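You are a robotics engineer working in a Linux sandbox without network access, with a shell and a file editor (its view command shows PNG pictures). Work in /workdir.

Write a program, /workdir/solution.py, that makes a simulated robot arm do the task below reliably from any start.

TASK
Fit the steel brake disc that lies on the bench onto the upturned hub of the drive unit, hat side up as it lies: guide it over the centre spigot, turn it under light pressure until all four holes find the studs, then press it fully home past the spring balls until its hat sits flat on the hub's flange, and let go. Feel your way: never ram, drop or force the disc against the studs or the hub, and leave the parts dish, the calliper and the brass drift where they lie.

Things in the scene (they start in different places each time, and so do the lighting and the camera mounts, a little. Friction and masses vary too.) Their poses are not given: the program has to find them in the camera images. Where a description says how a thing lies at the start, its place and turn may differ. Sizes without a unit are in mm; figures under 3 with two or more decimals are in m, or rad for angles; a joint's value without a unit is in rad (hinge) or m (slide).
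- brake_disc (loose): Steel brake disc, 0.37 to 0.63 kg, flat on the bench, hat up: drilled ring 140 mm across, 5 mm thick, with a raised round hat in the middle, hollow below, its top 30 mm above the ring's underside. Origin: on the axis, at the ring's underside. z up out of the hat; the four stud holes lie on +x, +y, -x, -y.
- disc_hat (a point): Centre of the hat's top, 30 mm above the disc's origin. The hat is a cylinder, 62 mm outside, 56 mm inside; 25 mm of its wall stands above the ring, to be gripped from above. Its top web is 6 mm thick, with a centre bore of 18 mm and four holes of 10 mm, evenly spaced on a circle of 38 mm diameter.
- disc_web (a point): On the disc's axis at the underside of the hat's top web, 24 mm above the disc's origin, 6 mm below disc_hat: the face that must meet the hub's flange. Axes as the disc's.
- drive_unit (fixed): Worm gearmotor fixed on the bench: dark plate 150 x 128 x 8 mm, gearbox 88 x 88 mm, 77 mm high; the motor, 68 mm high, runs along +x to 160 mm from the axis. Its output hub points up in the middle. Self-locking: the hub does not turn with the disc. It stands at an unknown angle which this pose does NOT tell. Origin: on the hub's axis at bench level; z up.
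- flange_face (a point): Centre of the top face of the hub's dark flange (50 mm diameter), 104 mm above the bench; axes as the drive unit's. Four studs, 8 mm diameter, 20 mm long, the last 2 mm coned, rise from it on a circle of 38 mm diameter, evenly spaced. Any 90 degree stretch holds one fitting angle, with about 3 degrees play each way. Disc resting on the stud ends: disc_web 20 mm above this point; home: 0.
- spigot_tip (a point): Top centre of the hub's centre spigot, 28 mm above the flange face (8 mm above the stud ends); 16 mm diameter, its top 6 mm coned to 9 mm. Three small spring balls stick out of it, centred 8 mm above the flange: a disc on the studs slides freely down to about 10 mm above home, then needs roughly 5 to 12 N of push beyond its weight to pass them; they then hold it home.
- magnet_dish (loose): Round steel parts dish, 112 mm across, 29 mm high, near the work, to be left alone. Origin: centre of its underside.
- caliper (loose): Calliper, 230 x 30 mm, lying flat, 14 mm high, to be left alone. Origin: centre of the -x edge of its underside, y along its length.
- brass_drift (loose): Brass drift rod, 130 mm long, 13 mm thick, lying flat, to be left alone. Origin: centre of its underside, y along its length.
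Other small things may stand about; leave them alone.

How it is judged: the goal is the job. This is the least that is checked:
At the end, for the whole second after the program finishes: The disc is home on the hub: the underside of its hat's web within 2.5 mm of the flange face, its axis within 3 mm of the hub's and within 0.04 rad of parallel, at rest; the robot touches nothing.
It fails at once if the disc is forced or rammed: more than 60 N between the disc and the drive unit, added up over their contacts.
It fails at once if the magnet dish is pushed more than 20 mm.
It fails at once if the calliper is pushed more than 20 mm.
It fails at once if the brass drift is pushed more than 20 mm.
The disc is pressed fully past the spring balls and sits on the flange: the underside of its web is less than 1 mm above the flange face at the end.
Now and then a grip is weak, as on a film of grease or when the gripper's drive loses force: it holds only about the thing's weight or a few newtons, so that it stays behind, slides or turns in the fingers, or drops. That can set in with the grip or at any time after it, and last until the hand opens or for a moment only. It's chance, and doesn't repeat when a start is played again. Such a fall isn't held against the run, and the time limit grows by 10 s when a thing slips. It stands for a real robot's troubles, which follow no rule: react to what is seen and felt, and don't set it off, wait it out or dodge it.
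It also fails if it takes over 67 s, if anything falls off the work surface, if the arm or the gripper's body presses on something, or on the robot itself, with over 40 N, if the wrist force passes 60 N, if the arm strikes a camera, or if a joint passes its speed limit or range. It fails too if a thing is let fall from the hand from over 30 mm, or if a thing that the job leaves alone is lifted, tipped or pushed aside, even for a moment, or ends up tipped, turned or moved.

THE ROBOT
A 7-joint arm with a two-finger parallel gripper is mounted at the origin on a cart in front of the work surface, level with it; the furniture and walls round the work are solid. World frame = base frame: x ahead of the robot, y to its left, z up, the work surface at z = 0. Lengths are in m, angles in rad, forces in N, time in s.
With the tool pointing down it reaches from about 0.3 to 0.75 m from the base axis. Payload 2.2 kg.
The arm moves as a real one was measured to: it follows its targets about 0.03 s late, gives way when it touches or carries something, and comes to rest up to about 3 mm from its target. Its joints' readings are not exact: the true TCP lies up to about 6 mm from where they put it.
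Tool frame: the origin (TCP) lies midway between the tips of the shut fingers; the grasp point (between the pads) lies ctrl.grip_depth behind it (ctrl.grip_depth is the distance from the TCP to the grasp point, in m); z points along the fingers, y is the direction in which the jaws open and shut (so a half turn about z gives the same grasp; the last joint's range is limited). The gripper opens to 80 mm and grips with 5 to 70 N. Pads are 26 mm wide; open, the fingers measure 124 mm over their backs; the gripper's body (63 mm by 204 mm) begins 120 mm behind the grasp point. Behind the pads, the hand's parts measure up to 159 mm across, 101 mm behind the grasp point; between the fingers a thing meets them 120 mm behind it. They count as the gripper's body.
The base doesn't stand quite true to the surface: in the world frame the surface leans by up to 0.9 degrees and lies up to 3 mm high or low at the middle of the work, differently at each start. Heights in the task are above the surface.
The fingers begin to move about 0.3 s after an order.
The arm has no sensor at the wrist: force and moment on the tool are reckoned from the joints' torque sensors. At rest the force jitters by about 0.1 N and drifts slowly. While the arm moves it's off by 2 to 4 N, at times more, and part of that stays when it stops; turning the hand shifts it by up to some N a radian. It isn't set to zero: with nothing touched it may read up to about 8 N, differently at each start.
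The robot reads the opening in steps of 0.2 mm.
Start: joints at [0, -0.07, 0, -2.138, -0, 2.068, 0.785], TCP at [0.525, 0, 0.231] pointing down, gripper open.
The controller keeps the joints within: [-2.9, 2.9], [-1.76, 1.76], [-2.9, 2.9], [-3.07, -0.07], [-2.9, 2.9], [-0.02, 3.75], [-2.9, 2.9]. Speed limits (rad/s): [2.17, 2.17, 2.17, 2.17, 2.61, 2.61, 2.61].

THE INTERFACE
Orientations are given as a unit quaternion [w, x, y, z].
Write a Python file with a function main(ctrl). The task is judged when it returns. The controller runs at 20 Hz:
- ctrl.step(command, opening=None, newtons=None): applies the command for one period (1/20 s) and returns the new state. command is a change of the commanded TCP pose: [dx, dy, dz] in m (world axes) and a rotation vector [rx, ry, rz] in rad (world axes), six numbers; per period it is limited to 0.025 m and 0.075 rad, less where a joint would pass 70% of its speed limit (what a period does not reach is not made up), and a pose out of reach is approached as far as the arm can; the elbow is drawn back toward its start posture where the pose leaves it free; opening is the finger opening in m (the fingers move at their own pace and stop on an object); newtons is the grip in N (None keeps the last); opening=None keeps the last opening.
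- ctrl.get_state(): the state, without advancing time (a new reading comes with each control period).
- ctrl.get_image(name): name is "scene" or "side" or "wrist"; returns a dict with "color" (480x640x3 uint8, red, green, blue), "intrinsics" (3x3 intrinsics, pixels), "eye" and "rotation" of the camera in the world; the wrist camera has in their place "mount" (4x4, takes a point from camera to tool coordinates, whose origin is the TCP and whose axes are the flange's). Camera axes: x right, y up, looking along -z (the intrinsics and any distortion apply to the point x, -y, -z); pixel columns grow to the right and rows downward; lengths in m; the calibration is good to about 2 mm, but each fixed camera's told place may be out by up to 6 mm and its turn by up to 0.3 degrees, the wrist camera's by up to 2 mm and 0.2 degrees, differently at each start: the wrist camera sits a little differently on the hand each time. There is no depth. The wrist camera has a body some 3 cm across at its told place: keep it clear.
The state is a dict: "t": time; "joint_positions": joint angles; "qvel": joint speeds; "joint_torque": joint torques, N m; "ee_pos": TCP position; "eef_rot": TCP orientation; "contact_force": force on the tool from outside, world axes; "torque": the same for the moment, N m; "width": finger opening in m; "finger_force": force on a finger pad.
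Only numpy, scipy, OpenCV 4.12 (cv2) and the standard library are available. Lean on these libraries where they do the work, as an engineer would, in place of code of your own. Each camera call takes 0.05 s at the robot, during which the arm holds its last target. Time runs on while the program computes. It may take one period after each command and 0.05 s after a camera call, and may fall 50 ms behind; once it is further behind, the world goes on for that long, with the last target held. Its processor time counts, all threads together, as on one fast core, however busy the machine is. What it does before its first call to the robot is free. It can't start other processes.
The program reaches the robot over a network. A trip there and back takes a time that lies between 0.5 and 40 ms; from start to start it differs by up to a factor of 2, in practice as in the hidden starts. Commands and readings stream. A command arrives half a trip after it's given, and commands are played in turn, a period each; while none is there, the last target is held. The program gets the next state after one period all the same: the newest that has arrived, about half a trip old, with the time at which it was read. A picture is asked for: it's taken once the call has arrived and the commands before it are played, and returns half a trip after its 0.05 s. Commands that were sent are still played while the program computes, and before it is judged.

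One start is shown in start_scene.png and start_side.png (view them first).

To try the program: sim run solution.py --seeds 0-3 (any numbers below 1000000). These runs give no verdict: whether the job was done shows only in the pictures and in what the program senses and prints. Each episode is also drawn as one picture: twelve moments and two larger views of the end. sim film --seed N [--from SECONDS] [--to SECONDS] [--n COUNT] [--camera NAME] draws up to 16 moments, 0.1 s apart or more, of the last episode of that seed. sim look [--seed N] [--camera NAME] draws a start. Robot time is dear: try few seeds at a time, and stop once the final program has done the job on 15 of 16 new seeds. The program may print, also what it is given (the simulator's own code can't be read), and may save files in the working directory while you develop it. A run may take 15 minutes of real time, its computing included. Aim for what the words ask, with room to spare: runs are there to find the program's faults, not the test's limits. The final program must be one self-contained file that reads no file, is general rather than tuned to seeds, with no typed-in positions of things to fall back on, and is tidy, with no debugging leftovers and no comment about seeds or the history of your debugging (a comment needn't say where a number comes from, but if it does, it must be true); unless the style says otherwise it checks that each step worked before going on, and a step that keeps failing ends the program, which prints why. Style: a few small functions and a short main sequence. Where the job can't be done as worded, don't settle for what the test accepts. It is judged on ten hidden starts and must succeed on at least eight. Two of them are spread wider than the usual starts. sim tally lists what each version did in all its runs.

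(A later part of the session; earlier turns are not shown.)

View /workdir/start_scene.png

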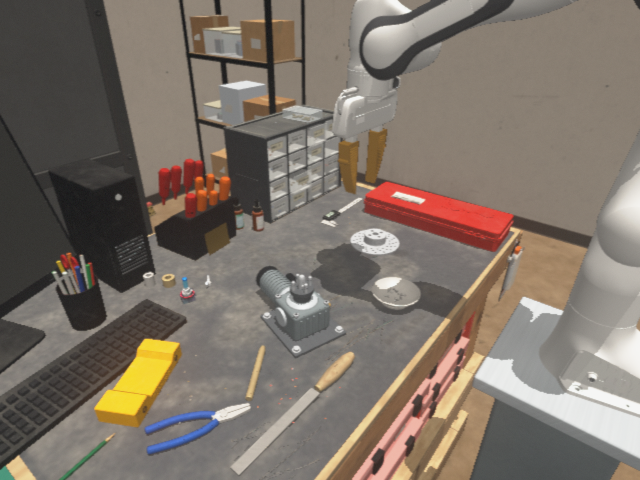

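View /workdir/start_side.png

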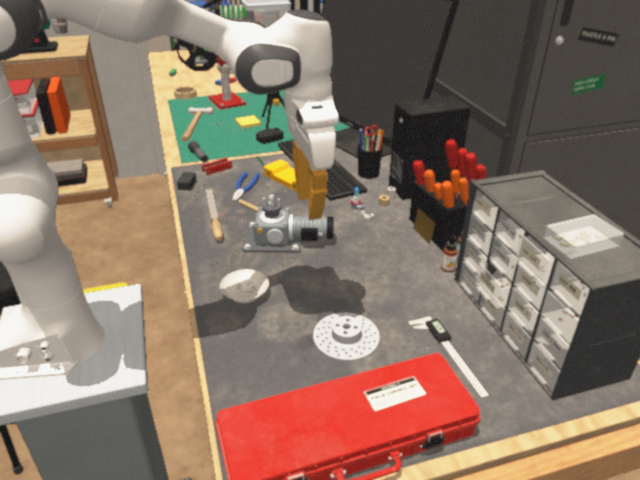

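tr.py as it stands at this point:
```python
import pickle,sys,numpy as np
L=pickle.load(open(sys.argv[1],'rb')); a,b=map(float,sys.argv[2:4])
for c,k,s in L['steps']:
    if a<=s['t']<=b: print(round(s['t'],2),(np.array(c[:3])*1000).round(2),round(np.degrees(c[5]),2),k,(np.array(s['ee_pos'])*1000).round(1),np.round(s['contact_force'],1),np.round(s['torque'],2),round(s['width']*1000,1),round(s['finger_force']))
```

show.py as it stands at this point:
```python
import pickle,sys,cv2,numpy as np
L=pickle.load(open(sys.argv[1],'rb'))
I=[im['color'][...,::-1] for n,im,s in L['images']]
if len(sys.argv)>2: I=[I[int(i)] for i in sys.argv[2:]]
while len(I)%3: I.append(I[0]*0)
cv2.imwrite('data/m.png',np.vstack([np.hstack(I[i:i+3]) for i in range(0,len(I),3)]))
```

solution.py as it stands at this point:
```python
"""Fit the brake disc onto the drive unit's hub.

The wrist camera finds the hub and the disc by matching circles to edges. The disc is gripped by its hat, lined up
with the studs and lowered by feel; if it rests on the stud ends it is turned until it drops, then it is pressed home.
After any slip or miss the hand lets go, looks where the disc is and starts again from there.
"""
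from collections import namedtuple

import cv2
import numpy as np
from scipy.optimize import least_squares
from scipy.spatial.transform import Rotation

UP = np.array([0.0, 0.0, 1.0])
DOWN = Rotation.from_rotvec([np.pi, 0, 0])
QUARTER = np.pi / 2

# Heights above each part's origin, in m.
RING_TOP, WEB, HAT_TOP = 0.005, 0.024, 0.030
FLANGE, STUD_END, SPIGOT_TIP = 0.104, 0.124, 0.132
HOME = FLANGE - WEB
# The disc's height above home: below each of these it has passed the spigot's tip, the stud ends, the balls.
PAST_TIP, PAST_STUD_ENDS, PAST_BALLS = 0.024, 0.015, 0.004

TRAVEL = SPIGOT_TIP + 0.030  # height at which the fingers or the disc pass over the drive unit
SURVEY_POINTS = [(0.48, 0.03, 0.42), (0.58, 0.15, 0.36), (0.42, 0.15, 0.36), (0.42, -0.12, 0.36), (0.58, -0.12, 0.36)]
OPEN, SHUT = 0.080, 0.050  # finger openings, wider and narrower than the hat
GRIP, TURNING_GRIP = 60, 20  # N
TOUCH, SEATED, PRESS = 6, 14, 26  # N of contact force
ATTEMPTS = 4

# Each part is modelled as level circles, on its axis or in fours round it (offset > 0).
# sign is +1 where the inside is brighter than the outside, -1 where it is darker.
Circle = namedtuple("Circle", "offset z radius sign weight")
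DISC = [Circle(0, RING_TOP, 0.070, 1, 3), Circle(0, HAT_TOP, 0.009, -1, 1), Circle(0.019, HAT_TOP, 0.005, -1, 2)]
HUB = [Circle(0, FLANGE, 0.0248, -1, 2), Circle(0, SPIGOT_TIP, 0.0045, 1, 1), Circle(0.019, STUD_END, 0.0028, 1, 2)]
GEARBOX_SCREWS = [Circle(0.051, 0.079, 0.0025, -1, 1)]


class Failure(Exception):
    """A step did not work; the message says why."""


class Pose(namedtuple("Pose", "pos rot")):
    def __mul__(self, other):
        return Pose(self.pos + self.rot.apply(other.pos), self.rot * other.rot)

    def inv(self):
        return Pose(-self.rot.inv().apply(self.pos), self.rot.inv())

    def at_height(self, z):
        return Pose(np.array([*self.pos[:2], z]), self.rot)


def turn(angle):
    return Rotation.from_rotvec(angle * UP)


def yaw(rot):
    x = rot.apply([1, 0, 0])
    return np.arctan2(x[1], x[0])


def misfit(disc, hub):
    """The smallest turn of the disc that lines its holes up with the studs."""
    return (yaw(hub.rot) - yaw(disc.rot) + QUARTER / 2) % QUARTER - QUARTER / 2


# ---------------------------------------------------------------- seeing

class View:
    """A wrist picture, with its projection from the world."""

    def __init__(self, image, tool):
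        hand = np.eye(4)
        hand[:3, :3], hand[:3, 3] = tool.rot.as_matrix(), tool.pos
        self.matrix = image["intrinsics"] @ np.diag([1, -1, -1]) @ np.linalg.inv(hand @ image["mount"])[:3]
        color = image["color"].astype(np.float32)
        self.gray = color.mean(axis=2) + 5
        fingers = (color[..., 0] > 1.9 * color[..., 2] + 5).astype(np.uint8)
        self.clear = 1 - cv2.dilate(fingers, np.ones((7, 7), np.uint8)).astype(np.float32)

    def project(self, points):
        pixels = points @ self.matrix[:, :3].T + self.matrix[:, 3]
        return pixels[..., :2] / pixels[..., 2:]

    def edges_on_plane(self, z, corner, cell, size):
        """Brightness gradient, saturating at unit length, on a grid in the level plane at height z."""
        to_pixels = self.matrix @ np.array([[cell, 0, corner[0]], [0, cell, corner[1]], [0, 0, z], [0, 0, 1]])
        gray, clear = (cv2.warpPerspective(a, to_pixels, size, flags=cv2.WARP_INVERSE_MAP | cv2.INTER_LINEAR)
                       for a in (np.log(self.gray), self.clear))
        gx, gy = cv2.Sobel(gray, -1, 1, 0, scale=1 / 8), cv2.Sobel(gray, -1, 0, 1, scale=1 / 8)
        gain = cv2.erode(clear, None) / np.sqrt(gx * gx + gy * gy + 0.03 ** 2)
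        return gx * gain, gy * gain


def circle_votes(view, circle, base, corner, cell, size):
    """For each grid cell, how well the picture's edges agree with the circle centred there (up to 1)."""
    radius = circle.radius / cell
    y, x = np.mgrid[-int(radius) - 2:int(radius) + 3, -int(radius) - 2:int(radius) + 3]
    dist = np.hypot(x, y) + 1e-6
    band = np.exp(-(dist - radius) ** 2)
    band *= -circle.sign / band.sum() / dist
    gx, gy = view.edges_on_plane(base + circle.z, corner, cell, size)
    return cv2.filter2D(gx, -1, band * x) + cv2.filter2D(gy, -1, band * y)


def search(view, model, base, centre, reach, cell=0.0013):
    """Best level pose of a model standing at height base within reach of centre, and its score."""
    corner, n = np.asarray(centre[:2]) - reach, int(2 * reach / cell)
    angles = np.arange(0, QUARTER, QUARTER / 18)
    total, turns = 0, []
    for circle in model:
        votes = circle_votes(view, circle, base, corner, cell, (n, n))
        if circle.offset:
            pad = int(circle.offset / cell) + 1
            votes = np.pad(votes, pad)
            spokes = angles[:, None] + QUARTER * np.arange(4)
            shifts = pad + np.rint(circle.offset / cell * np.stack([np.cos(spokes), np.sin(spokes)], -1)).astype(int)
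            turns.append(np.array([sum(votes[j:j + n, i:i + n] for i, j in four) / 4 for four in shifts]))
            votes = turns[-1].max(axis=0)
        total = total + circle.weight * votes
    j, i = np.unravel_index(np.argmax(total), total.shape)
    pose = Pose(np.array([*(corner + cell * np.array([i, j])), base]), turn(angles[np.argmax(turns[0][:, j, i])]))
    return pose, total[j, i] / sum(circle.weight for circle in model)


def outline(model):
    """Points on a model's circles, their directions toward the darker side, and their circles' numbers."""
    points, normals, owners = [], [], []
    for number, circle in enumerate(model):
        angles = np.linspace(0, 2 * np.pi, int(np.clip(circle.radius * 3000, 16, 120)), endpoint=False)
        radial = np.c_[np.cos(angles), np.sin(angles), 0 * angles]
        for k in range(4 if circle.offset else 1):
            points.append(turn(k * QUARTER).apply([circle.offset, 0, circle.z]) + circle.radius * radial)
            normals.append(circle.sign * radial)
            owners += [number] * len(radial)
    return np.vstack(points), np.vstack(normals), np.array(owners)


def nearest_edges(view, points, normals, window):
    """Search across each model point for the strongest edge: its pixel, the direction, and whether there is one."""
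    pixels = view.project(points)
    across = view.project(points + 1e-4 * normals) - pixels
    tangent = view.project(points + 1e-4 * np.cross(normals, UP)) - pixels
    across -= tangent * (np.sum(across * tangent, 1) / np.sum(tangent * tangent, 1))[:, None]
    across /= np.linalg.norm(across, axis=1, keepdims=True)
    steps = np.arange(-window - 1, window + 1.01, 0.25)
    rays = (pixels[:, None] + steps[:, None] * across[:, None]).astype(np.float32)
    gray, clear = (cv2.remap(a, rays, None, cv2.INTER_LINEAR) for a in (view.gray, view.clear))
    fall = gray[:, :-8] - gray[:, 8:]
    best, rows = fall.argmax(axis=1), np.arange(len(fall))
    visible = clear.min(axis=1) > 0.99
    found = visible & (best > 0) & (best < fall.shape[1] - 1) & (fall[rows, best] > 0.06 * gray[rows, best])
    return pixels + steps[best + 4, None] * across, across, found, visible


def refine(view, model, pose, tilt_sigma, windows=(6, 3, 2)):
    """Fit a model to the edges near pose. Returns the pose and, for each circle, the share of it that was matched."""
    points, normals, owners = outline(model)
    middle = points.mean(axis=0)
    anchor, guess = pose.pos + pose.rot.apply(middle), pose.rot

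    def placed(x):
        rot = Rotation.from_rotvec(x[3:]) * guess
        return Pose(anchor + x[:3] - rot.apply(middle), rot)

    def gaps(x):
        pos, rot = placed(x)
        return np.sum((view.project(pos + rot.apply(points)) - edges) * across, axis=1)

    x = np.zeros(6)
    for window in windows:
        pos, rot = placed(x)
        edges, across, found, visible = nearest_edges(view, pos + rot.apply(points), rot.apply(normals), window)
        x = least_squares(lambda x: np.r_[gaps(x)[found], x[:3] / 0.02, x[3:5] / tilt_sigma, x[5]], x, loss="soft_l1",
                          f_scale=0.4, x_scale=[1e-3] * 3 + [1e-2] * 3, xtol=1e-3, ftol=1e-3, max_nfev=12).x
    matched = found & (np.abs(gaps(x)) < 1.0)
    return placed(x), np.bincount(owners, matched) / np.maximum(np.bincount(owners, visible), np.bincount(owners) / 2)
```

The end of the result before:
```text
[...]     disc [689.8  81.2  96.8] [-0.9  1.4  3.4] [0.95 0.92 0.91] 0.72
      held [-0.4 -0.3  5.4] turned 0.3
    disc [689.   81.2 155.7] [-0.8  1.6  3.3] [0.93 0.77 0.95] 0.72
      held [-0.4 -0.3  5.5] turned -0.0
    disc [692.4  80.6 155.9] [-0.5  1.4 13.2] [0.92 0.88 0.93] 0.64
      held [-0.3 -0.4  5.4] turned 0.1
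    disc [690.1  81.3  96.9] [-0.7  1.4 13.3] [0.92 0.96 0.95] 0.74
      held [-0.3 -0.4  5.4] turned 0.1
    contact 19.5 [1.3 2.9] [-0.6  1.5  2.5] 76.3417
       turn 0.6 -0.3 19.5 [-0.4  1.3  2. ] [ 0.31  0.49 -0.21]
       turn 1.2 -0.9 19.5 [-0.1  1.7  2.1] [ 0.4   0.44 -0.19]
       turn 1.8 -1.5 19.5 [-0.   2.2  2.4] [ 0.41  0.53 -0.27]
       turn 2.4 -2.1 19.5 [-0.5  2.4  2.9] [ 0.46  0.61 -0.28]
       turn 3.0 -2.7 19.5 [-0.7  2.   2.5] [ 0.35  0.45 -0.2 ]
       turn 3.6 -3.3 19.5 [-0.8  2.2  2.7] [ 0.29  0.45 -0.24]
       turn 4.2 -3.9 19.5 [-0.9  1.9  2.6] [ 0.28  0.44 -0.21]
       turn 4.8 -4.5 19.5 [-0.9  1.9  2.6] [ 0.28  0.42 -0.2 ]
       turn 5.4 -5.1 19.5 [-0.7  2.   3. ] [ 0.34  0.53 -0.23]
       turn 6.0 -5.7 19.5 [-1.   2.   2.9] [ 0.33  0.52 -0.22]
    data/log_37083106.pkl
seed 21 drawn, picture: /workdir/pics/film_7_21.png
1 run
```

```bash
cd /workdir; cat > t7.py <<'E'
import pickle,sys,numpy as np
from scipy.spatial.transform import Rotation as R
for f in sys.argv[1:]:
    L=pickle.load(open(f,'rb')); rot=R.from_rotvec([np.pi,0,0]); n=0; ff=None
    for c,k,s in L['steps']:
        rot=R.from_rotvec(c[3:])*rot
        if ff is None or abs(s['finger_force']-ff)>8 or k: print('   ff',round(s['t'],2),k,round(s['finger_force'],1),round(s['width']*1e3,1),round(s['ee_pos'][2]*1e3,1)); ff=s['finger_force']
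        if abs(abs(np.degrees(c[5]))-0.6)<0.002:
            n+=1
            if n%(2 if 'a88' in f else 14)==0: print(round(s['t'],2),round(np.degrees(c[5]),1),'t7',round(s['joint_torque'][6],3),'tz',round(s['torque'][2],2),'lag',np.degrees((rot*R.from_quat(s['eef_rot'],scalar_first=True).inv()).as_rotvec()[2]).round(2))
E
python3 t7.py data/log_a88fbc78.pkl data/log_37083106.pkl; python3 tr.py data/log_a88fbc78.pkl 9.7 11.5
```

```text
   ff 0.1 {} 0.0 80.5 230.3
   ff 8.65 {'opening': 0.05, 'newtons': 60} 0.0 80.5 4.2
   ff 9.15 {} 13.8 60.0 4.1
   ff 9.2 {} 60.0 58.8 4.1
   ff 10.07 {} 0.0 52.1 35.8
   ff 10.42 {'opening': 0.08, 'newtons': 60} 0.0 50.0 29.5
   ff 15.52 {'opening': 0.05, 'newtons': 60} 0.2 80.1 3.9
   ff 16.02 {} 19.7 59.5 4.0
   ff 16.07 {} 60.0 57.1 4.0
   ff 21.97 {'newtons': 20} 20.2 59.3 101.3
22.07 0.6 t7 -0.221 tz -0.12 lag 0.52
22.17 0.6 t7 -0.278 tz -0.19 lag 0.58
22.27 0.6 t7 -0.124 tz -0.06 lag 0.49
22.37 0.6 t7 -0.166 tz -0.01 lag 0.5
22.47 0.6 t7 -0.066 tz 0.04 lag 0.4
22.57 0.6 t7 0.021 tz 0.11 lag 0.37
22.67 0.6 t7 -0.016 tz 0.11 lag 0.37
22.77 0.6 t7 0.087 tz 0.13 lag 0.37
22.87 -0.6 t7 0.319 tz 0.21 lag -0.28
22.97 -0.6 t7 0.326 tz 0.24 lag -0.24
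23.07 -0.6 t7 0.32 tz 0.24 lag -0.24
23.17 -0.6 t7 0.271 tz 0.25 lag -0.24
23.27 -0.6 t7 0.406 tz 0.28 lag -0.24
23.37 -0.6 t7 0.352 tz 0.25 lag -0.23
23.47 -0.6 t7 0.341 tz 0.23 lag -0.22
23.57 -0.6 t7 0.383 tz 0.27 lag -0.23
23.67 -0.6 t7 0.378 tz 0.31 lag -0.23
   ff 24.37 {'newtons': 60} 60.0 57.1 92.3
   ff 27.02 {'opening': 0.08, 'newtons': 60} 60.0 57.1 82.9
   ff 27.32 {} 12.4 59.8 82.9
   ff 27.37 {} 0.0 63.6 82.9
   ff 0.1 {} 0.0 80.5 230.3
   ff 10.36 {'opening': 0.05, 'newtons': 60} 0.0 80.5 5.1
   ff 10.86 {} 14.0 60.0 5.1
   ff 10.91 {} 60.0 58.8 5.2
   ff 16.69 {'newtons': 20} 20.0 59.8 102.5
17.39 0.6 t7 -0.155 tz -0.1 lag 0.39
18.09 -0.6 t7 0.109 tz 0.01 lag -0.26
18.79 -0.6 t7 0.151 tz 0.03 lag -0.26
19.49 0.6 t7 -0.204 tz -0.1 lag 0.39
20.19 0.6 t7 -0.12 tz -0.01 lag 0.39
20.89 0.6 t7 -0.014 tz 0.07 lag 0.39
21.59 0.6 t7 -0.291 tz -0.19 lag 0.39
22.29 0.6 t7 -0.261 tz -0.16 lag 0.38
22.99 0.6 t7 -0.392 tz -0.24 lag 0.38
23.69 0.6 t7 -0.332 tz -0.29 lag 0.38
24.39 -0.6 t7 -0.297 tz -0.45 lag -0.27
25.09 -0.6 t7 -0.151 tz -0.22 lag -0.27
25.79 -0.6 t7 -0.014 tz -0.08 lag -0.27
26.49 -0.6 t7 0.118 tz 0.02 lag -0.26
27.19 -0.6 t7 0.062 tz -0.03 lag -0.26
   ff 27.79 {'opening': 0.08, 'newtons': 60} 33.8 58.3 103.5
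   ff 28.09 {} 5.0 60.7 103.4
   ff 31.83 {'opening': 0.05, 'newtons': 60} 0.1 80.1 102.2
   ff 32.33 {} 19.9 59.5 102.2
   ff 32.38 {} 60.0 57.1 102.2
   ff 37.07 {'newtons': 20} 20.2 59.3 102.3
37.37 0.6 t7 -0.082 tz 0.04 lag 0.39
38.07 -0.6 t7 0.143 tz 0.02 lag -0.26
38.77 -0.6 t7 0.105 tz -0.01 lag -0.26
39.47 -0.6 t7 0.237 tz 0.19 lag -0.26
40.17 0.6 t7 0.035 tz 0.1 lag 0.39
40.87 0.6 t7 -0.167 tz -0.08 lag 0.39
41.57 0.6 t7 -0.19 tz -0.13 lag 0.39
42.27 0.6 t7 -0.196 tz -0.19 lag 0.39
42.97 0.6 t7 -0.271 tz -0.15 lag 0.39
43.67 -0.6 t7 -0.288 tz -0.4 lag -0.29
44.37 -0.6 t7 -0.12 tz -0.23 lag -0.27
45.07 -0.6 t7 -0.019 tz -0.12 lag -0.27
   ff 45.37 {'opening': 0.08, 'newtons': 60} 16.9 59.5 103.2
   ff 45.67 {} 0.8 61.7 103.2
   ff 50.07 {'opening': 0.05, 'newtons': 60} 0.1 80.1 102.1
   ff 50.57 {} 19.9 59.5 102.1
   ff 50.62 {} 60.0 57.1 102.1
   ff 54.37 {} 41.1 57.8 115.0
   ff 54.99 {'newtons': 20} 20.0 58.3 114.1
55.59 0.6 t7 -0.128 tz -0.06 lag 0.4
56.29 -0.6 t7 0.047 tz -0.01 lag -0.27
56.99 -0.6 t7 0.142 tz 0.08 lag -0.27
57.69 0.6 t7 -0.037 tz 0.05 lag 0.4
58.39 0.6 t7 -0.061 tz 0.02 lag 0.4
59.09 0.6 t7 -0.202 tz -0.13 lag 0.4
59.79 0.6 t7 -0.197 tz -0.16 lag 0.4
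60.49 0.6 t7 -0.265 tz -0.18 lag 0.39
61.19 0.6 t7 -0.381 tz -0.29 lag 0.39
61.89 0.6 t7 -0.378 tz -0.26 lag 0.39
62.59 -0.6 t7 -0.094 tz -0.19 lag -0.28
63.29 -0.6 t7 0.063 tz -0.04 lag -0.28
63.99 -0.6 t7 -0.067 tz -0.17 lag -0.27
64.69 -0.6 t7 0.011 tz -0.13 lag -0.27
65.39 -0.6 t7 0.001 tz -0.09 lag -0.27
66.09 -0.6 t7 -0.198 tz -0.26 lag -0.27
66.79 -0.6 t7 0.147 tz 0.02 lag -0.26
   ff 67.09 {'opening': 0.08, 'newtons': 60} 60.0 55.2 114.2
   ff 67.39 {} 21.1 57.8 114.2
   ff 67.44 {} 0.8 61.7 114.2
   ff 71.19 {'opening': 0.05, 'newtons': 60} 0.1 80.1 102.2
   ff 71.69 {} 19.9 59.5 102.2
   ff 71.74 {} 60.0 57.1 102.2
   ff 76.46 {'newtons': 20} 20.1 59.3 102.3
9.82 [ 0.01 -0.    1.36] -0.0 {} [426.5 -62.9   4.2] [ 1.  -1.2 -2. ] [-0.29 -0.2   0.05] 57.1 60
9.87 [ 0.02 -0.01  4.03] -0.0 {} [426.2 -62.8   4.5] [ 1.  -0.8 -5.7] [-0.15 -0.07  0.08] 57.1 60
9.92 [ 0.03 -0.01  6.56] -0.01 {} [425.6 -62.6   6.5] [ 0.7 -0.8 -7.4] [-0.07  0.05  0.11] 57.1 60
9.97 [ 0.04 -0.01  8.87] -0.01 {} [426.  -62.6  12.2] [ 0.7 -1.1 -8.7] [0.01 0.05 0.11] 56.6 60
10.02 [ 0.05 -0.02 10.88] -0.01 {} [427.1 -62.7  22.2] [ 0.8 -1.  -8.9] [ 0.04 -0.06  0.05] 55.0 60
10.07 [ 0.06 -0.02 12.52] -0.01 {} [428.5 -62.9  35.8] [ 0.9 -1.  -3.1] [ 0.05 -0.01  0.06] 52.1 0
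10.12 [ 0.17 -0.02 -0.84] 0.0 {} [429.5 -63.   50.4] [ 1.6 -2.   2.9] [ 0.01 -0.17  0.09] 50.7 0
10.17 [ 0.47 -0.04 -2.3 ] 0.0 {} [428.7 -62.7  58.5] [ 0.8 -0.3  4.4] [ 0.2  -0.06  0.1 ] 50.2 0
10.22 [ 0.64 -0.06 -3.15] 0.0 {} [426.9 -62.3  56.9] [ 1.4 -0.5  5. ] [-0.1  -0.07  0.17] 50.2 0
10.27 [ 0.64 -0.06 -3.15] 0.0 {} [425.2 -62.1  48.6] [ 0.6 -1.3  2.7] [-0.26  0.08  0.17] 50.0 0
10.32 [ 0.47 -0.04 -2.3 ] 0.0 {} [425.3 -62.3  38.7] [ 0.3  0.1 -0.4] [-0.15  0.05  0.09] 50.0 0
10.37 [ 0.17 -0.02 -0.84] 0.0 {} [426.8 -62.8  31.7] [ 0.8 -0.9 -0.6] [-0.35 -0.    0.09] 50.0 0
10.42 [0 0 0] 0.0 {'opening': 0.08, 'newtons': 60} [428.4 -63.2  29.5] [ 0.5 -1.2 -0.7] [-0.31 -0.03  0.03] 50.0 0
10.47 [0 0 0] 0.0 {} [429.9 -63.4  31.4] [ 0.4 -0.8 -1.2] [-0.05 -0.05 -0.  ] 50.0 0
10.52 [0 0 0] 0.0 {} [430.7 -63.5  34.7] [ 0.6 -1.2 -0.9] [ 0.08 -0.09 -0.01] 50.0 0
10.57 [0 0 0] 0.0 {} [430.5 -63.3  37.3] [ 0.8 -0.9 -0.6] [ 0.1  -0.06  0.08] 50.0 0
10.62 [0 0 0] 0.0 {} [429.9 -63.1  38.1] [ 1.2 -1.2 -0.2] [ 0.06 -0.05  0.13] 50.0 0
10.67 [0 0 0] 0.0 {} [429.3 -63.   37.6] [ 1.3 -1.1 -0.8] [ 0.03 -0.06  0.13] 50.0 0
10.72 [0 0 0] 0.0 {} [428.5 -62.9  36.9] [ 1.4 -1.  -0.2] [-0.06 -0.03  0.19] 52.1 0
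10.77 [0 0 0] 0.0 {} [428.2 -62.9  36.6] [ 1.  -1.3 -0. ] [-0.13 -0.    0.12] 56.2 0
10.82 [0 0 0] 0.0 {} [428.4 -63.   36.6] [ 1.2 -1.3  0.5] [-0.13 -0.08  0.12] 60.9 0
10.87 [0 0 0] 0.0 {} [428.6 -63.   36.6] [ 1.  -1.3  0.3] [-0.11 -0.06  0.1 ] 65.7 0
10.92 [0 0 0] 0.0 {} [428.6 -63.   36.6] [ 0.8 -1.1  0.2] [-0.12 -0.03  0.1 ] 70.7 0
10.97 [0 0 0] 0.0 {} [428.6 -63.   36.6] [ 0.8 -1.2  0.2] [-0.11 -0.01  0.1 ] 75.8 0
11.02 [0 0 0] 0.0 {} [428.6 -62.9  36.6] [ 0.9 -1.1  0.4] [-0.12 -0.04  0.09] 78.4 0
11.07 [0 0 0] 0.0 {} [428.6 -63.   36.6] [ 0.6 -1.4  0.4] [-0.13 -0.03  0.06] 79.6 0
11.12 [0 0 0] 0.0 {} [428.6 -63.   36.6] [ 0.7 -1.4  0.4] [-0.14 -0.02  0.06] 79.8 0
11.17 [0 0 0] 0.0 {} [428.6 -63.   36.6] [ 0.6 -1.3  0.3] [-0.15 -0.02  0.06] 79.8 0
11.22 [0 0 0] 0.0 {} [428.6 -63.   36.6] [ 0.6 -1.3  0.5] [-0.14 -0.03  0.05] 80.1 0
11.27 [0.   0.   1.21] 0.0 {} [428.6 -63.   36.6] [ 0.4 -1.3  0.2] [-0.14 -0.01  0.05] 80.1 0
11.32 [0.   0.   3.59] 0.0 {} [429.1 -63.   37.2] [ 0.5 -1.5 -0.4] [-0.18 -0.01  0.07] 80.1 0
11.37 [0.   0.   5.83] 0.0 {} [429.9 -63.1  39.6] [ 1.2 -0.8 -2.6] [-0.01 -0.05  0.12] 80.1 0
11.42 [0.   0.   7.84] 0.0 {} [430.5 -63.1  45.1] [ 1.1 -1.8 -3.5] [ 0.02 -0.04  0.11] 80.1 0
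11.47 [0.   0.   9.56] 0.0 {} [431.1 -63.1  54. ] [ 0.9 -1.1 -3.8] [ 0.11 -0.03  0.08] 80.1 0
```

```bash
cd /workdir; python3 - <<'E'
s=open('work.py').read()
def rep(a,b):
    global s
    assert s.count(a)==1,a
    s=s.replace(a,b)
a=s.index("def turn_onto_studs"); b=s.index("def seat")
s=s[:a]+'''def turn_onto_studs(arm, hub, free):
    """Turn the disc on the stud ends under light pressure, a little back and then forward, until it drops over them.

    The grip is eased meanwhile, so that the hat slips in the fingers rather than force a stud.
    """
    arm.step(newtons=TURNING_GRIP)
    axis, level = hub.rot.apply(UP), arm.pose.pos[2]
    for angle in np.radians(0.6) * np.r_[-np.ones(14), np.ones(160)]:
        ease = 5e-5 * (arm.force[2] - free[2] - TOUCH)
        arm.step(np.cross(angle * axis, arm.pose.pos - arm.disc.pos) + ease * axis, angle * axis)
        if arm.pose.pos[2] < level - 0.0008:
            print('   drop', round(np.degrees(misfit(arm.disc, hub)), 1), round(above_home(arm.disc, hub) * 1000, 1), (arm.force - free).round(1), arm.state['t']) #DBG
            feel_down(arm, free, hub.pos[2] + HOME, lambda push: push > TOUCH)
            level = arm.pose.pos[2]
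        if above_home(arm.disc, hub) < PAST_STUD_ENDS:
            arm.step(newtons=GRIP)
            return
    raise Failure("the holes did not find the studs")


'''+s[b:]
rep("60, 20  # N","60, 10  # N")
rep('''def let_go(arm):
''','''def let_go(arm):
    """Take the load off the hand, open it and lift it clear."""
    arm.held = None
    arm.rest(4)
''')
rep('''        self.held = None
        self.step(opening''','''        self.step(opening''')
rep('''                    put_back(arm, start.pos)
''','''                    with suppress(Failure):
                        put_back(arm, start.pos)
''')
rep("from collections import namedtuple\n","from collections import namedtuple\nfrom contextlib import suppress\n")
open('work.py','w').write(s)
E
cat > inj_drop.py <<'E'

_st = Arm.step; _c = carry; G = dict(hub=None, n=-1)
def carry(arm, hub):
    G['hub'] = hub; _c(arm, hub)
def step(self, shift=(0,0,0), spin=(0,0,0), **hand):
    if G['hub'] is not None and self.held and G['n'] < 0 and self.pose.pos[2] > 0.15:
        d = np.linalg.norm(self.target.pos[:2] - G['hub'].pos[:2])
        if d - 6.5 * np.linalg.norm(shift[:2]) < DIST: G['n'] = 0; hand = dict(opening=0.066)
    elif 0 <= G['n'] < 12:
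        G['n'] += 1
        if G['n'] == 4: hand = dict(opening=SHUT)
        if G['n'] == 7: print('DROP at', np.linalg.norm(self.pose.pos[:2] - G['hub'].pos[:2]).round(3), self.state['t'])
    _st(self, shift, spin, **hand)
Arm.step = step
E
cat > mk.sh <<'E'
cat work.py > $1; echo "$2" >> $1; cat $3 wrap.py >> $1
E
sh mk.sh d2.py "ERR=25; OFF=[0.002,-0.002,0]" inj_angle.py; sim run d2.py --seeds 22
sh mk.sh d1.py "DIST=0.16" inj_drop.py; sim run d1.py --seeds 23
sh mk.sh d1.py "DIST=0.08" inj_drop.py; sim run d1.py --seeds 24
```

```text
seed 22: ran (30.49 s, 0.78 s of it while the program computed)
  peaks (forces smoothed over 0.04 s; joint_speed as a share of its limit): {'wrist_N': 12.22, 'joint_speed': 0.43}
  printed:
    survey [665.8 167.7   0. ] [0.  0.  5.4] 0.73
    hub [668.2 169.8  -6.6] [-0.2  0.1  5.1] [0.86 1.   0.94] 0.746411
    survey [564.4 -13.   -6.6] [ 0.  0. 38.] 0.97
    disc [564.1 -13.8  -5.7] [-0.1  1.  35.3] [1. 1. 1.] 0.96
    touch [ 0.1 -0.   6.7] 8.4333
    disc [564.3 -13.7  -5. ] [-0.4  1.  35.6] [1.   0.96 1.  ] 0.78
      held [-0.3 -0.2  6.8] turned 0.3
    disc [563.5 -13.6 152.7] [-0.2  1.1 35.6] [0.98 1.   0.95] 0.77
      held [-0.3 -0.1  6.9] turned 0.0
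    disc [672.1 167.9 152.5] [-0.2  1.1 30.1] [0.87 0.88 0.89] 0.7
      held [-0.3 -0.1  7. ] turned 0.1
    disc [668.9 169.5  93. ] [-0.2  1.1 30. ] [0.85 0.96 0.95] 0.69
      held [-0.3 -0.1  7. ] turned 0.0
    contact 19.6 [0.5 2.2] [-2.3  0.2  7.3] 15.1
       drop 31.6 18.6 [0.7 0.4 4.3] 21.5167
       drop 29.1 16.8 [0.8 0.8 3.3] 21.8167
    pressed -0.6 [-3.4  0.6 14.7] 25.2667
    disc [668.2 168.9  73.1] [-0.9  0.6  2.5] [0.93 0.62 0.69] 0.71
    The disc is home. -0.00033287933046262375
    data/log_b7640aa9.pkl
seed 22 drawn, picture: /workdir/pics/film_8_22.png
1 run
seed 23: ran (35.2 s, 1.24 s of it while the program computed)
  peaks (forces smoothed over 0.04 s; joint_speed as a share of its limit): {'wrist_N': 9.15, 'joint_speed': 0.44}
  printed:
    survey [672.3 241.8   0. ] [ 0.   0.  81.4] 0.6
    hub [674.4 241.8  -1.3] [-1.   0.8 81.6] [0.99 0.75 0.64] 0.7832921
    survey [ 646.3 -217.1   -1.3] [ 0.   0.  27.1] 0.96
    disc [ 646.1 -215.2    3.6] [-0.7  0.6 29.6] [1. 1. 1.] 0.95
    touch [0.2 0.4 3.7] 9.8667
    disc [ 647.  -214.3    4. ] [-1.   0.5 29.7] [1.   0.92 0.81] 0.78
      held [ 0.4 -0.5  4.1] turned 0.1
    disc [ 646.2 -215.   156.5] [-0.9  0.8 29.6] [1.   1.   0.88] 0.7
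      held [ 0.5 -0.5  4.1] turned 0.0
    DROP at 0.142 13.5083
    Trying again: the disc slipped out of the fingers.
    disc [702.5 237.2 118.2] [-2.1 -5.2 42.5] [0.07 0.27 0.26] 0.26
    survey [646.3 115.7  -1.3] [ 0.   0.  81.4] 0.94
    disc [647.3 115.4   4.5] [ 1.1 -2.2 80.6] [1.   0.88 0.95] 0.88
    touch [-0.5 -1.1  4.3] 21.6
    disc [647.6 114.7   5.1] [ 1.  -2.5 81.4] [1.   0.85 0.88] 0.75
      held [ 0.1 -0.4  4.5] turned 0.8
    disc [646.7 115.  156.5] [ 1.5 -2.4 81.5] [0.97 1.   0.72] 0.68
      held [ 0.2 -0.6  4.7] turned 0.0
    disc [675.9 243.5 157.3] [-0.7  0.9 81.6] [0.97 0.58 0.69] 0.7
      held [ 0.2 -0.5  4.4] turned 0.1
    disc [674.5 244.1  89.5] [-0.4  0.8 81.4] [0.92 0.54 0.67] 0.62
      held [ 0.2 -0.5  4.4] turned -0.0
    contact 10.8 [0.9 1.6] [-0.4  0.9  6.5] 28.6083
    pressed 1.3 [-1.7  1.2 14. ] 31.425
    disc [674.3 243.2  79.8] [-0.6  0.7 81.1] [0.99 0.38 0.61] 0.65
    The disc is home. 0.001138959604413986
    data/log_cbb25c88.pkl
seed 23 drawn, picture: /workdir/pics/film_9_23.png
1 run
seed 24: ran (21.73 s, 1.27 s of it while the program computed)
  peaks (forces smoothed over 0.04 s; joint_speed as a share of its limit): {'wrist_N': 8.2, 'joint_speed': 0.51}
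  printed:
    survey [569.6 126.1   0. ] [0.  0.  5.4] 0.75
    hub [570.7 127.4  -2.6] [0.2 0.  6.1] [0.93 1.   1.  ] 0.8847938
    survey [589.1 -36.4  -2.6] [ 0.   0.  32.6] 0.98
    disc [588.7 -37.4  -5. ] [ 0.4 -0.1 33. ] [1. 1. 1.] 0.95
    touch [-0.2 -0.4  6.3] 8.3333
    disc [587.5 -36.4  -4.5] [ 0.4 -0.1 33. ] [1. 1. 1.] 0.79
      held [-0.8 -2.1  6.6] turned -0.0
    disc [586.8 -36.  156.2] [ 0.7 -0.  32.9] [0.84 0.92 0.98] 0.69
      held [-0.7 -2.2  6.7] turned -0.1
    DROP at 0.049 11.425
    Trying again: the disc slipped out of the fingers.
    disc [573.6 108.4 107.1] [ 1.2 -1.9 84.6] [0.27 0.15 0.21] 0.25
    survey [577.4 119.6  -2.6] [0.  0.  5.4] 0.32
    survey [543.5 126.5  -2.6] [ 0.   0.  16.3] 0.36
    survey [574.6 127.8  -2.6] [ 0.   0.  21.7] 0.31
    survey [579.8 160.7  -2.6] [ 0.   0.  70.6] 0.3
    survey [553.9 156.8  -2.6] [0.  0.  5.4] 0.37
    Stopped: the disc is nowhere to be seen lying hat up.
    data/log_283875bc.pkl
seed 24 drawn, picture: /workdir/pics/film_10_24.png
1 run
```

View /workdir/pics/film_10_24.png

```bash
cd /workdir; python3 show.py data/log_283875bc.pkl 7 8 9 10 11 12; python3 tr.py data/log_b7640aa9.pkl 19 22.5 | awk 'NR%2'
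```

View /workdir/data/m.png

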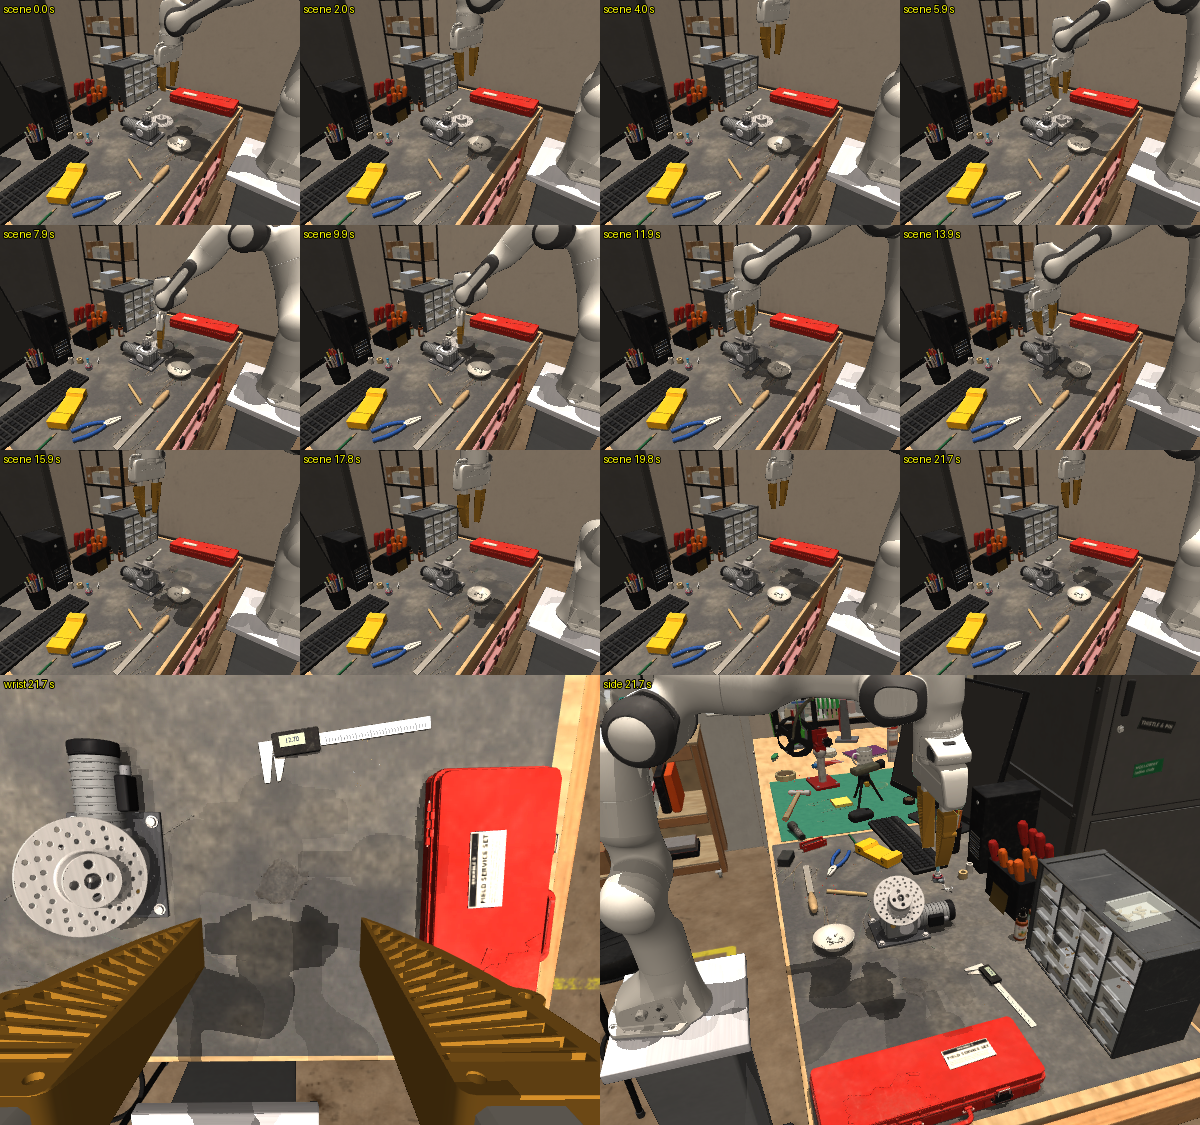

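```text
19.02 [-0.    0.   -0.02] 0.6 {} [669.6 169.5  99.8] [-2.2 -1.8 -1.4] [-0.78  0.73 -0.1 ] 60.2 10
19.12 [-0.    0.   -0.02] 0.6 {} [669.6 169.5  99.8] [-2.3 -1.7 -1.3] [-0.77  0.71 -0.09] 60.2 10
19.22 [-0.    0.    0.01] 0.6 {} [669.6 169.5  99.7] [-2.7 -1.4 -1.3] [-0.77  0.75 -0.01] 60.2 10
19.32 [-0.    0.   -0.04] 0.6 {} [669.6 169.5  99.7] [-3.3 -1.3 -1.8] [-0.87  0.82  0.12] 60.2 10
19.42 [-0.    0.   -0.04] 0.6 {} [669.6 169.5  99.7] [-3.2 -1.2 -0.9] [-0.71  0.78  0.09] 60.2 10
19.52 [-0.  0.  0.] 0.6 {} [669.6 169.5  99.7] [-2.7 -1.2 -1.5] [-0.82  0.74  0.04] 60.2 10
19.62 [-0.    0.   -0.02] 0.6 {} [669.6 169.5  99.7] [-2.7 -1.5 -1. ] [-0.78  0.71  0.01] 60.2 10
19.72 [-0.    0.    0.01] 0.6 {} [669.6 169.5  99.7] [-3.1 -1.6 -0.9] [-0.76  0.74  0.11] 60.2 10
19.82 [-0.  0. -0.] 0.6 {} [669.6 169.5  99.7] [-2.8 -1.2 -1.2] [-0.76  0.71  0.07] 60.2 10
19.92 [-0.    0.    0.01] 0.6 {} [669.6 169.5  99.7] [-3.  -2.2 -0.7] [-0.81  0.71  0.1 ] 60.2 10
20.02 [-0.    0.    0.01] 0.6 {} [669.6 169.5  99.7] [-3.4 -3.  -0.5] [-0.86  0.72  0.15] 60.2 10
20.12 [-0.    0.    0.02] 0.6 {} [669.6 169.5  99.7] [-3.6 -3.2 -0.8] [-0.91  0.73  0.19] 60.2 10
20.22 [-0.    0.   -0.02] 0.6 {} [669.6 169.5  99.7] [-3.2 -3.1 -1.1] [-0.99  0.67  0.16] 60.2 10
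20.32 [-0.  0. -0.] 0.6 {} [669.6 169.5  99.7] [-3.3 -2.3 -0.7] [-0.81  0.68  0.2 ] 60.2 10
20.42 [-0.    0.    0.02] 0.6 {} [669.6 169.5  99.7] [-2.6 -2.1 -0.5] [-0.73  0.58  0.05] 60.2 10
20.52 [-0.    0.    0.01] 0.6 {} [669.7 169.5  99.7] [-1.8 -2.  -0.9] [-0.81  0.48 -0.06] 60.2 10
20.62 [-0.  0. -0.] 0.6 {} [669.7 169.5  99.7] [-1.3 -2.2 -0.9] [-0.8   0.41 -0.15] 60.2 10
20.72 [-0.  0.  0.] 0.6 {} [669.7 169.5  99.7] [-1.7 -1.8 -0.9] [-0.75  0.44 -0.06] 60.2 10
20.82 [-0.  0. -0.] 0.6 {} [669.7 169.5  99.6] [-1.8 -2.5 -1.9] [-0.98  0.39 -0.02] 60.2 10
20.92 [-0.    0.   -0.03] 0.6 {} [669.7 169.6  99.6] [-1.4 -2.2 -1.5] [-0.87  0.38 -0.05] 60.2 10
21.02 [-0.    0.    0.01] 0.6 {} [669.7 169.6  99.6] [-1.6 -2.2 -0.9] [-0.73  0.41 -0.  ] 60.2 10
21.12 [-0.    0.   -0.01] 0.6 {} [669.7 169.6  99.5] [-1.6 -2.4 -0.7] [-0.63  0.38  0.02] 60.2 10
21.22 [-0.    0.    0.01] 0.6 {} [669.7 169.6  99.5] [-1.3 -2.2 -0.3] [-0.56  0.38 -0.03] 60.2 10
21.32 [-0.    0.    0.03] 0.6 {} [669.7 169.6  99.4] [-1.  -2.4 -0.6] [-0.54  0.32 -0.04] 60.2 10
21.42 [-0.    0.    0.02] 0.6 {} [669.7 169.4  99.1] [-1.9 -1.8 -1. ] [-0.52  0.41  0.06] 60.2 10
21.52 [-0.    0.   -0.03] 0.6 {} [669.7 169.5  98.9] [-1.1 -1.7 -2.6] [-0.45  0.24  0.04] 60.2 10
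21.62 [-0.02 -0.   -0.75] 0.0 {} [669.7 169.6  98.5] [-1.9 -1.   0.3] [-0.35  0.44  0.11] 60.2 10
21.72 [-0.    0.    0.05] 0.6 {} [669.7 169.6  98.4] [-1.2 -1.2 -1.2] [-0.41  0.2   0.09] 60.2 10
21.82 [-0.    0.   -0.04] 0.6 {} [669.1 169.8  97.2] [-1.  -1.3 -3.6] [-0.39  0.25  0.07] 60.2 10
21.92 [-0.02 -0.   -0.75] 0.0 {} [668.6 169.7  94.6] [-0.3 -1.3 -5.8] [-0.43  0.06  0.1 ] 60.2 10
22.02 [-0.01 -0.   -0.61] 0.0 {} [668.6 169.7  92.9] [-1.3 -1.6 -5.5] [-0.44  0.31  0.2 ] 60.2 10
22.12 [-0.02 -0.   -0.75] 0.0 {} [668.6 169.7  92.7] [-1.6 -1.1 -4.9] [-0.33  0.36  0.19] 60.2 10
22.22 [-0.02 -0.   -0.75] 0.0 {} [668.6 169.7  91.8] [-1.8 -1.2 -5. ] [-0.4   0.33  0.24] 60.2 10
22.32 [-0.02 -0.   -0.75] 0.0 {} [668.6 169.6  89.8] [-2.5 -1.  -3.1] [-0.4   0.52  0.27] 60.2 10
22.42 [-0.02 -0.   -0.75] 0.0 {} [668.6 169.7  89.4] [-2.7 -1.1 -2.2] [-0.44  0.61  0.25] 60.2 10
```

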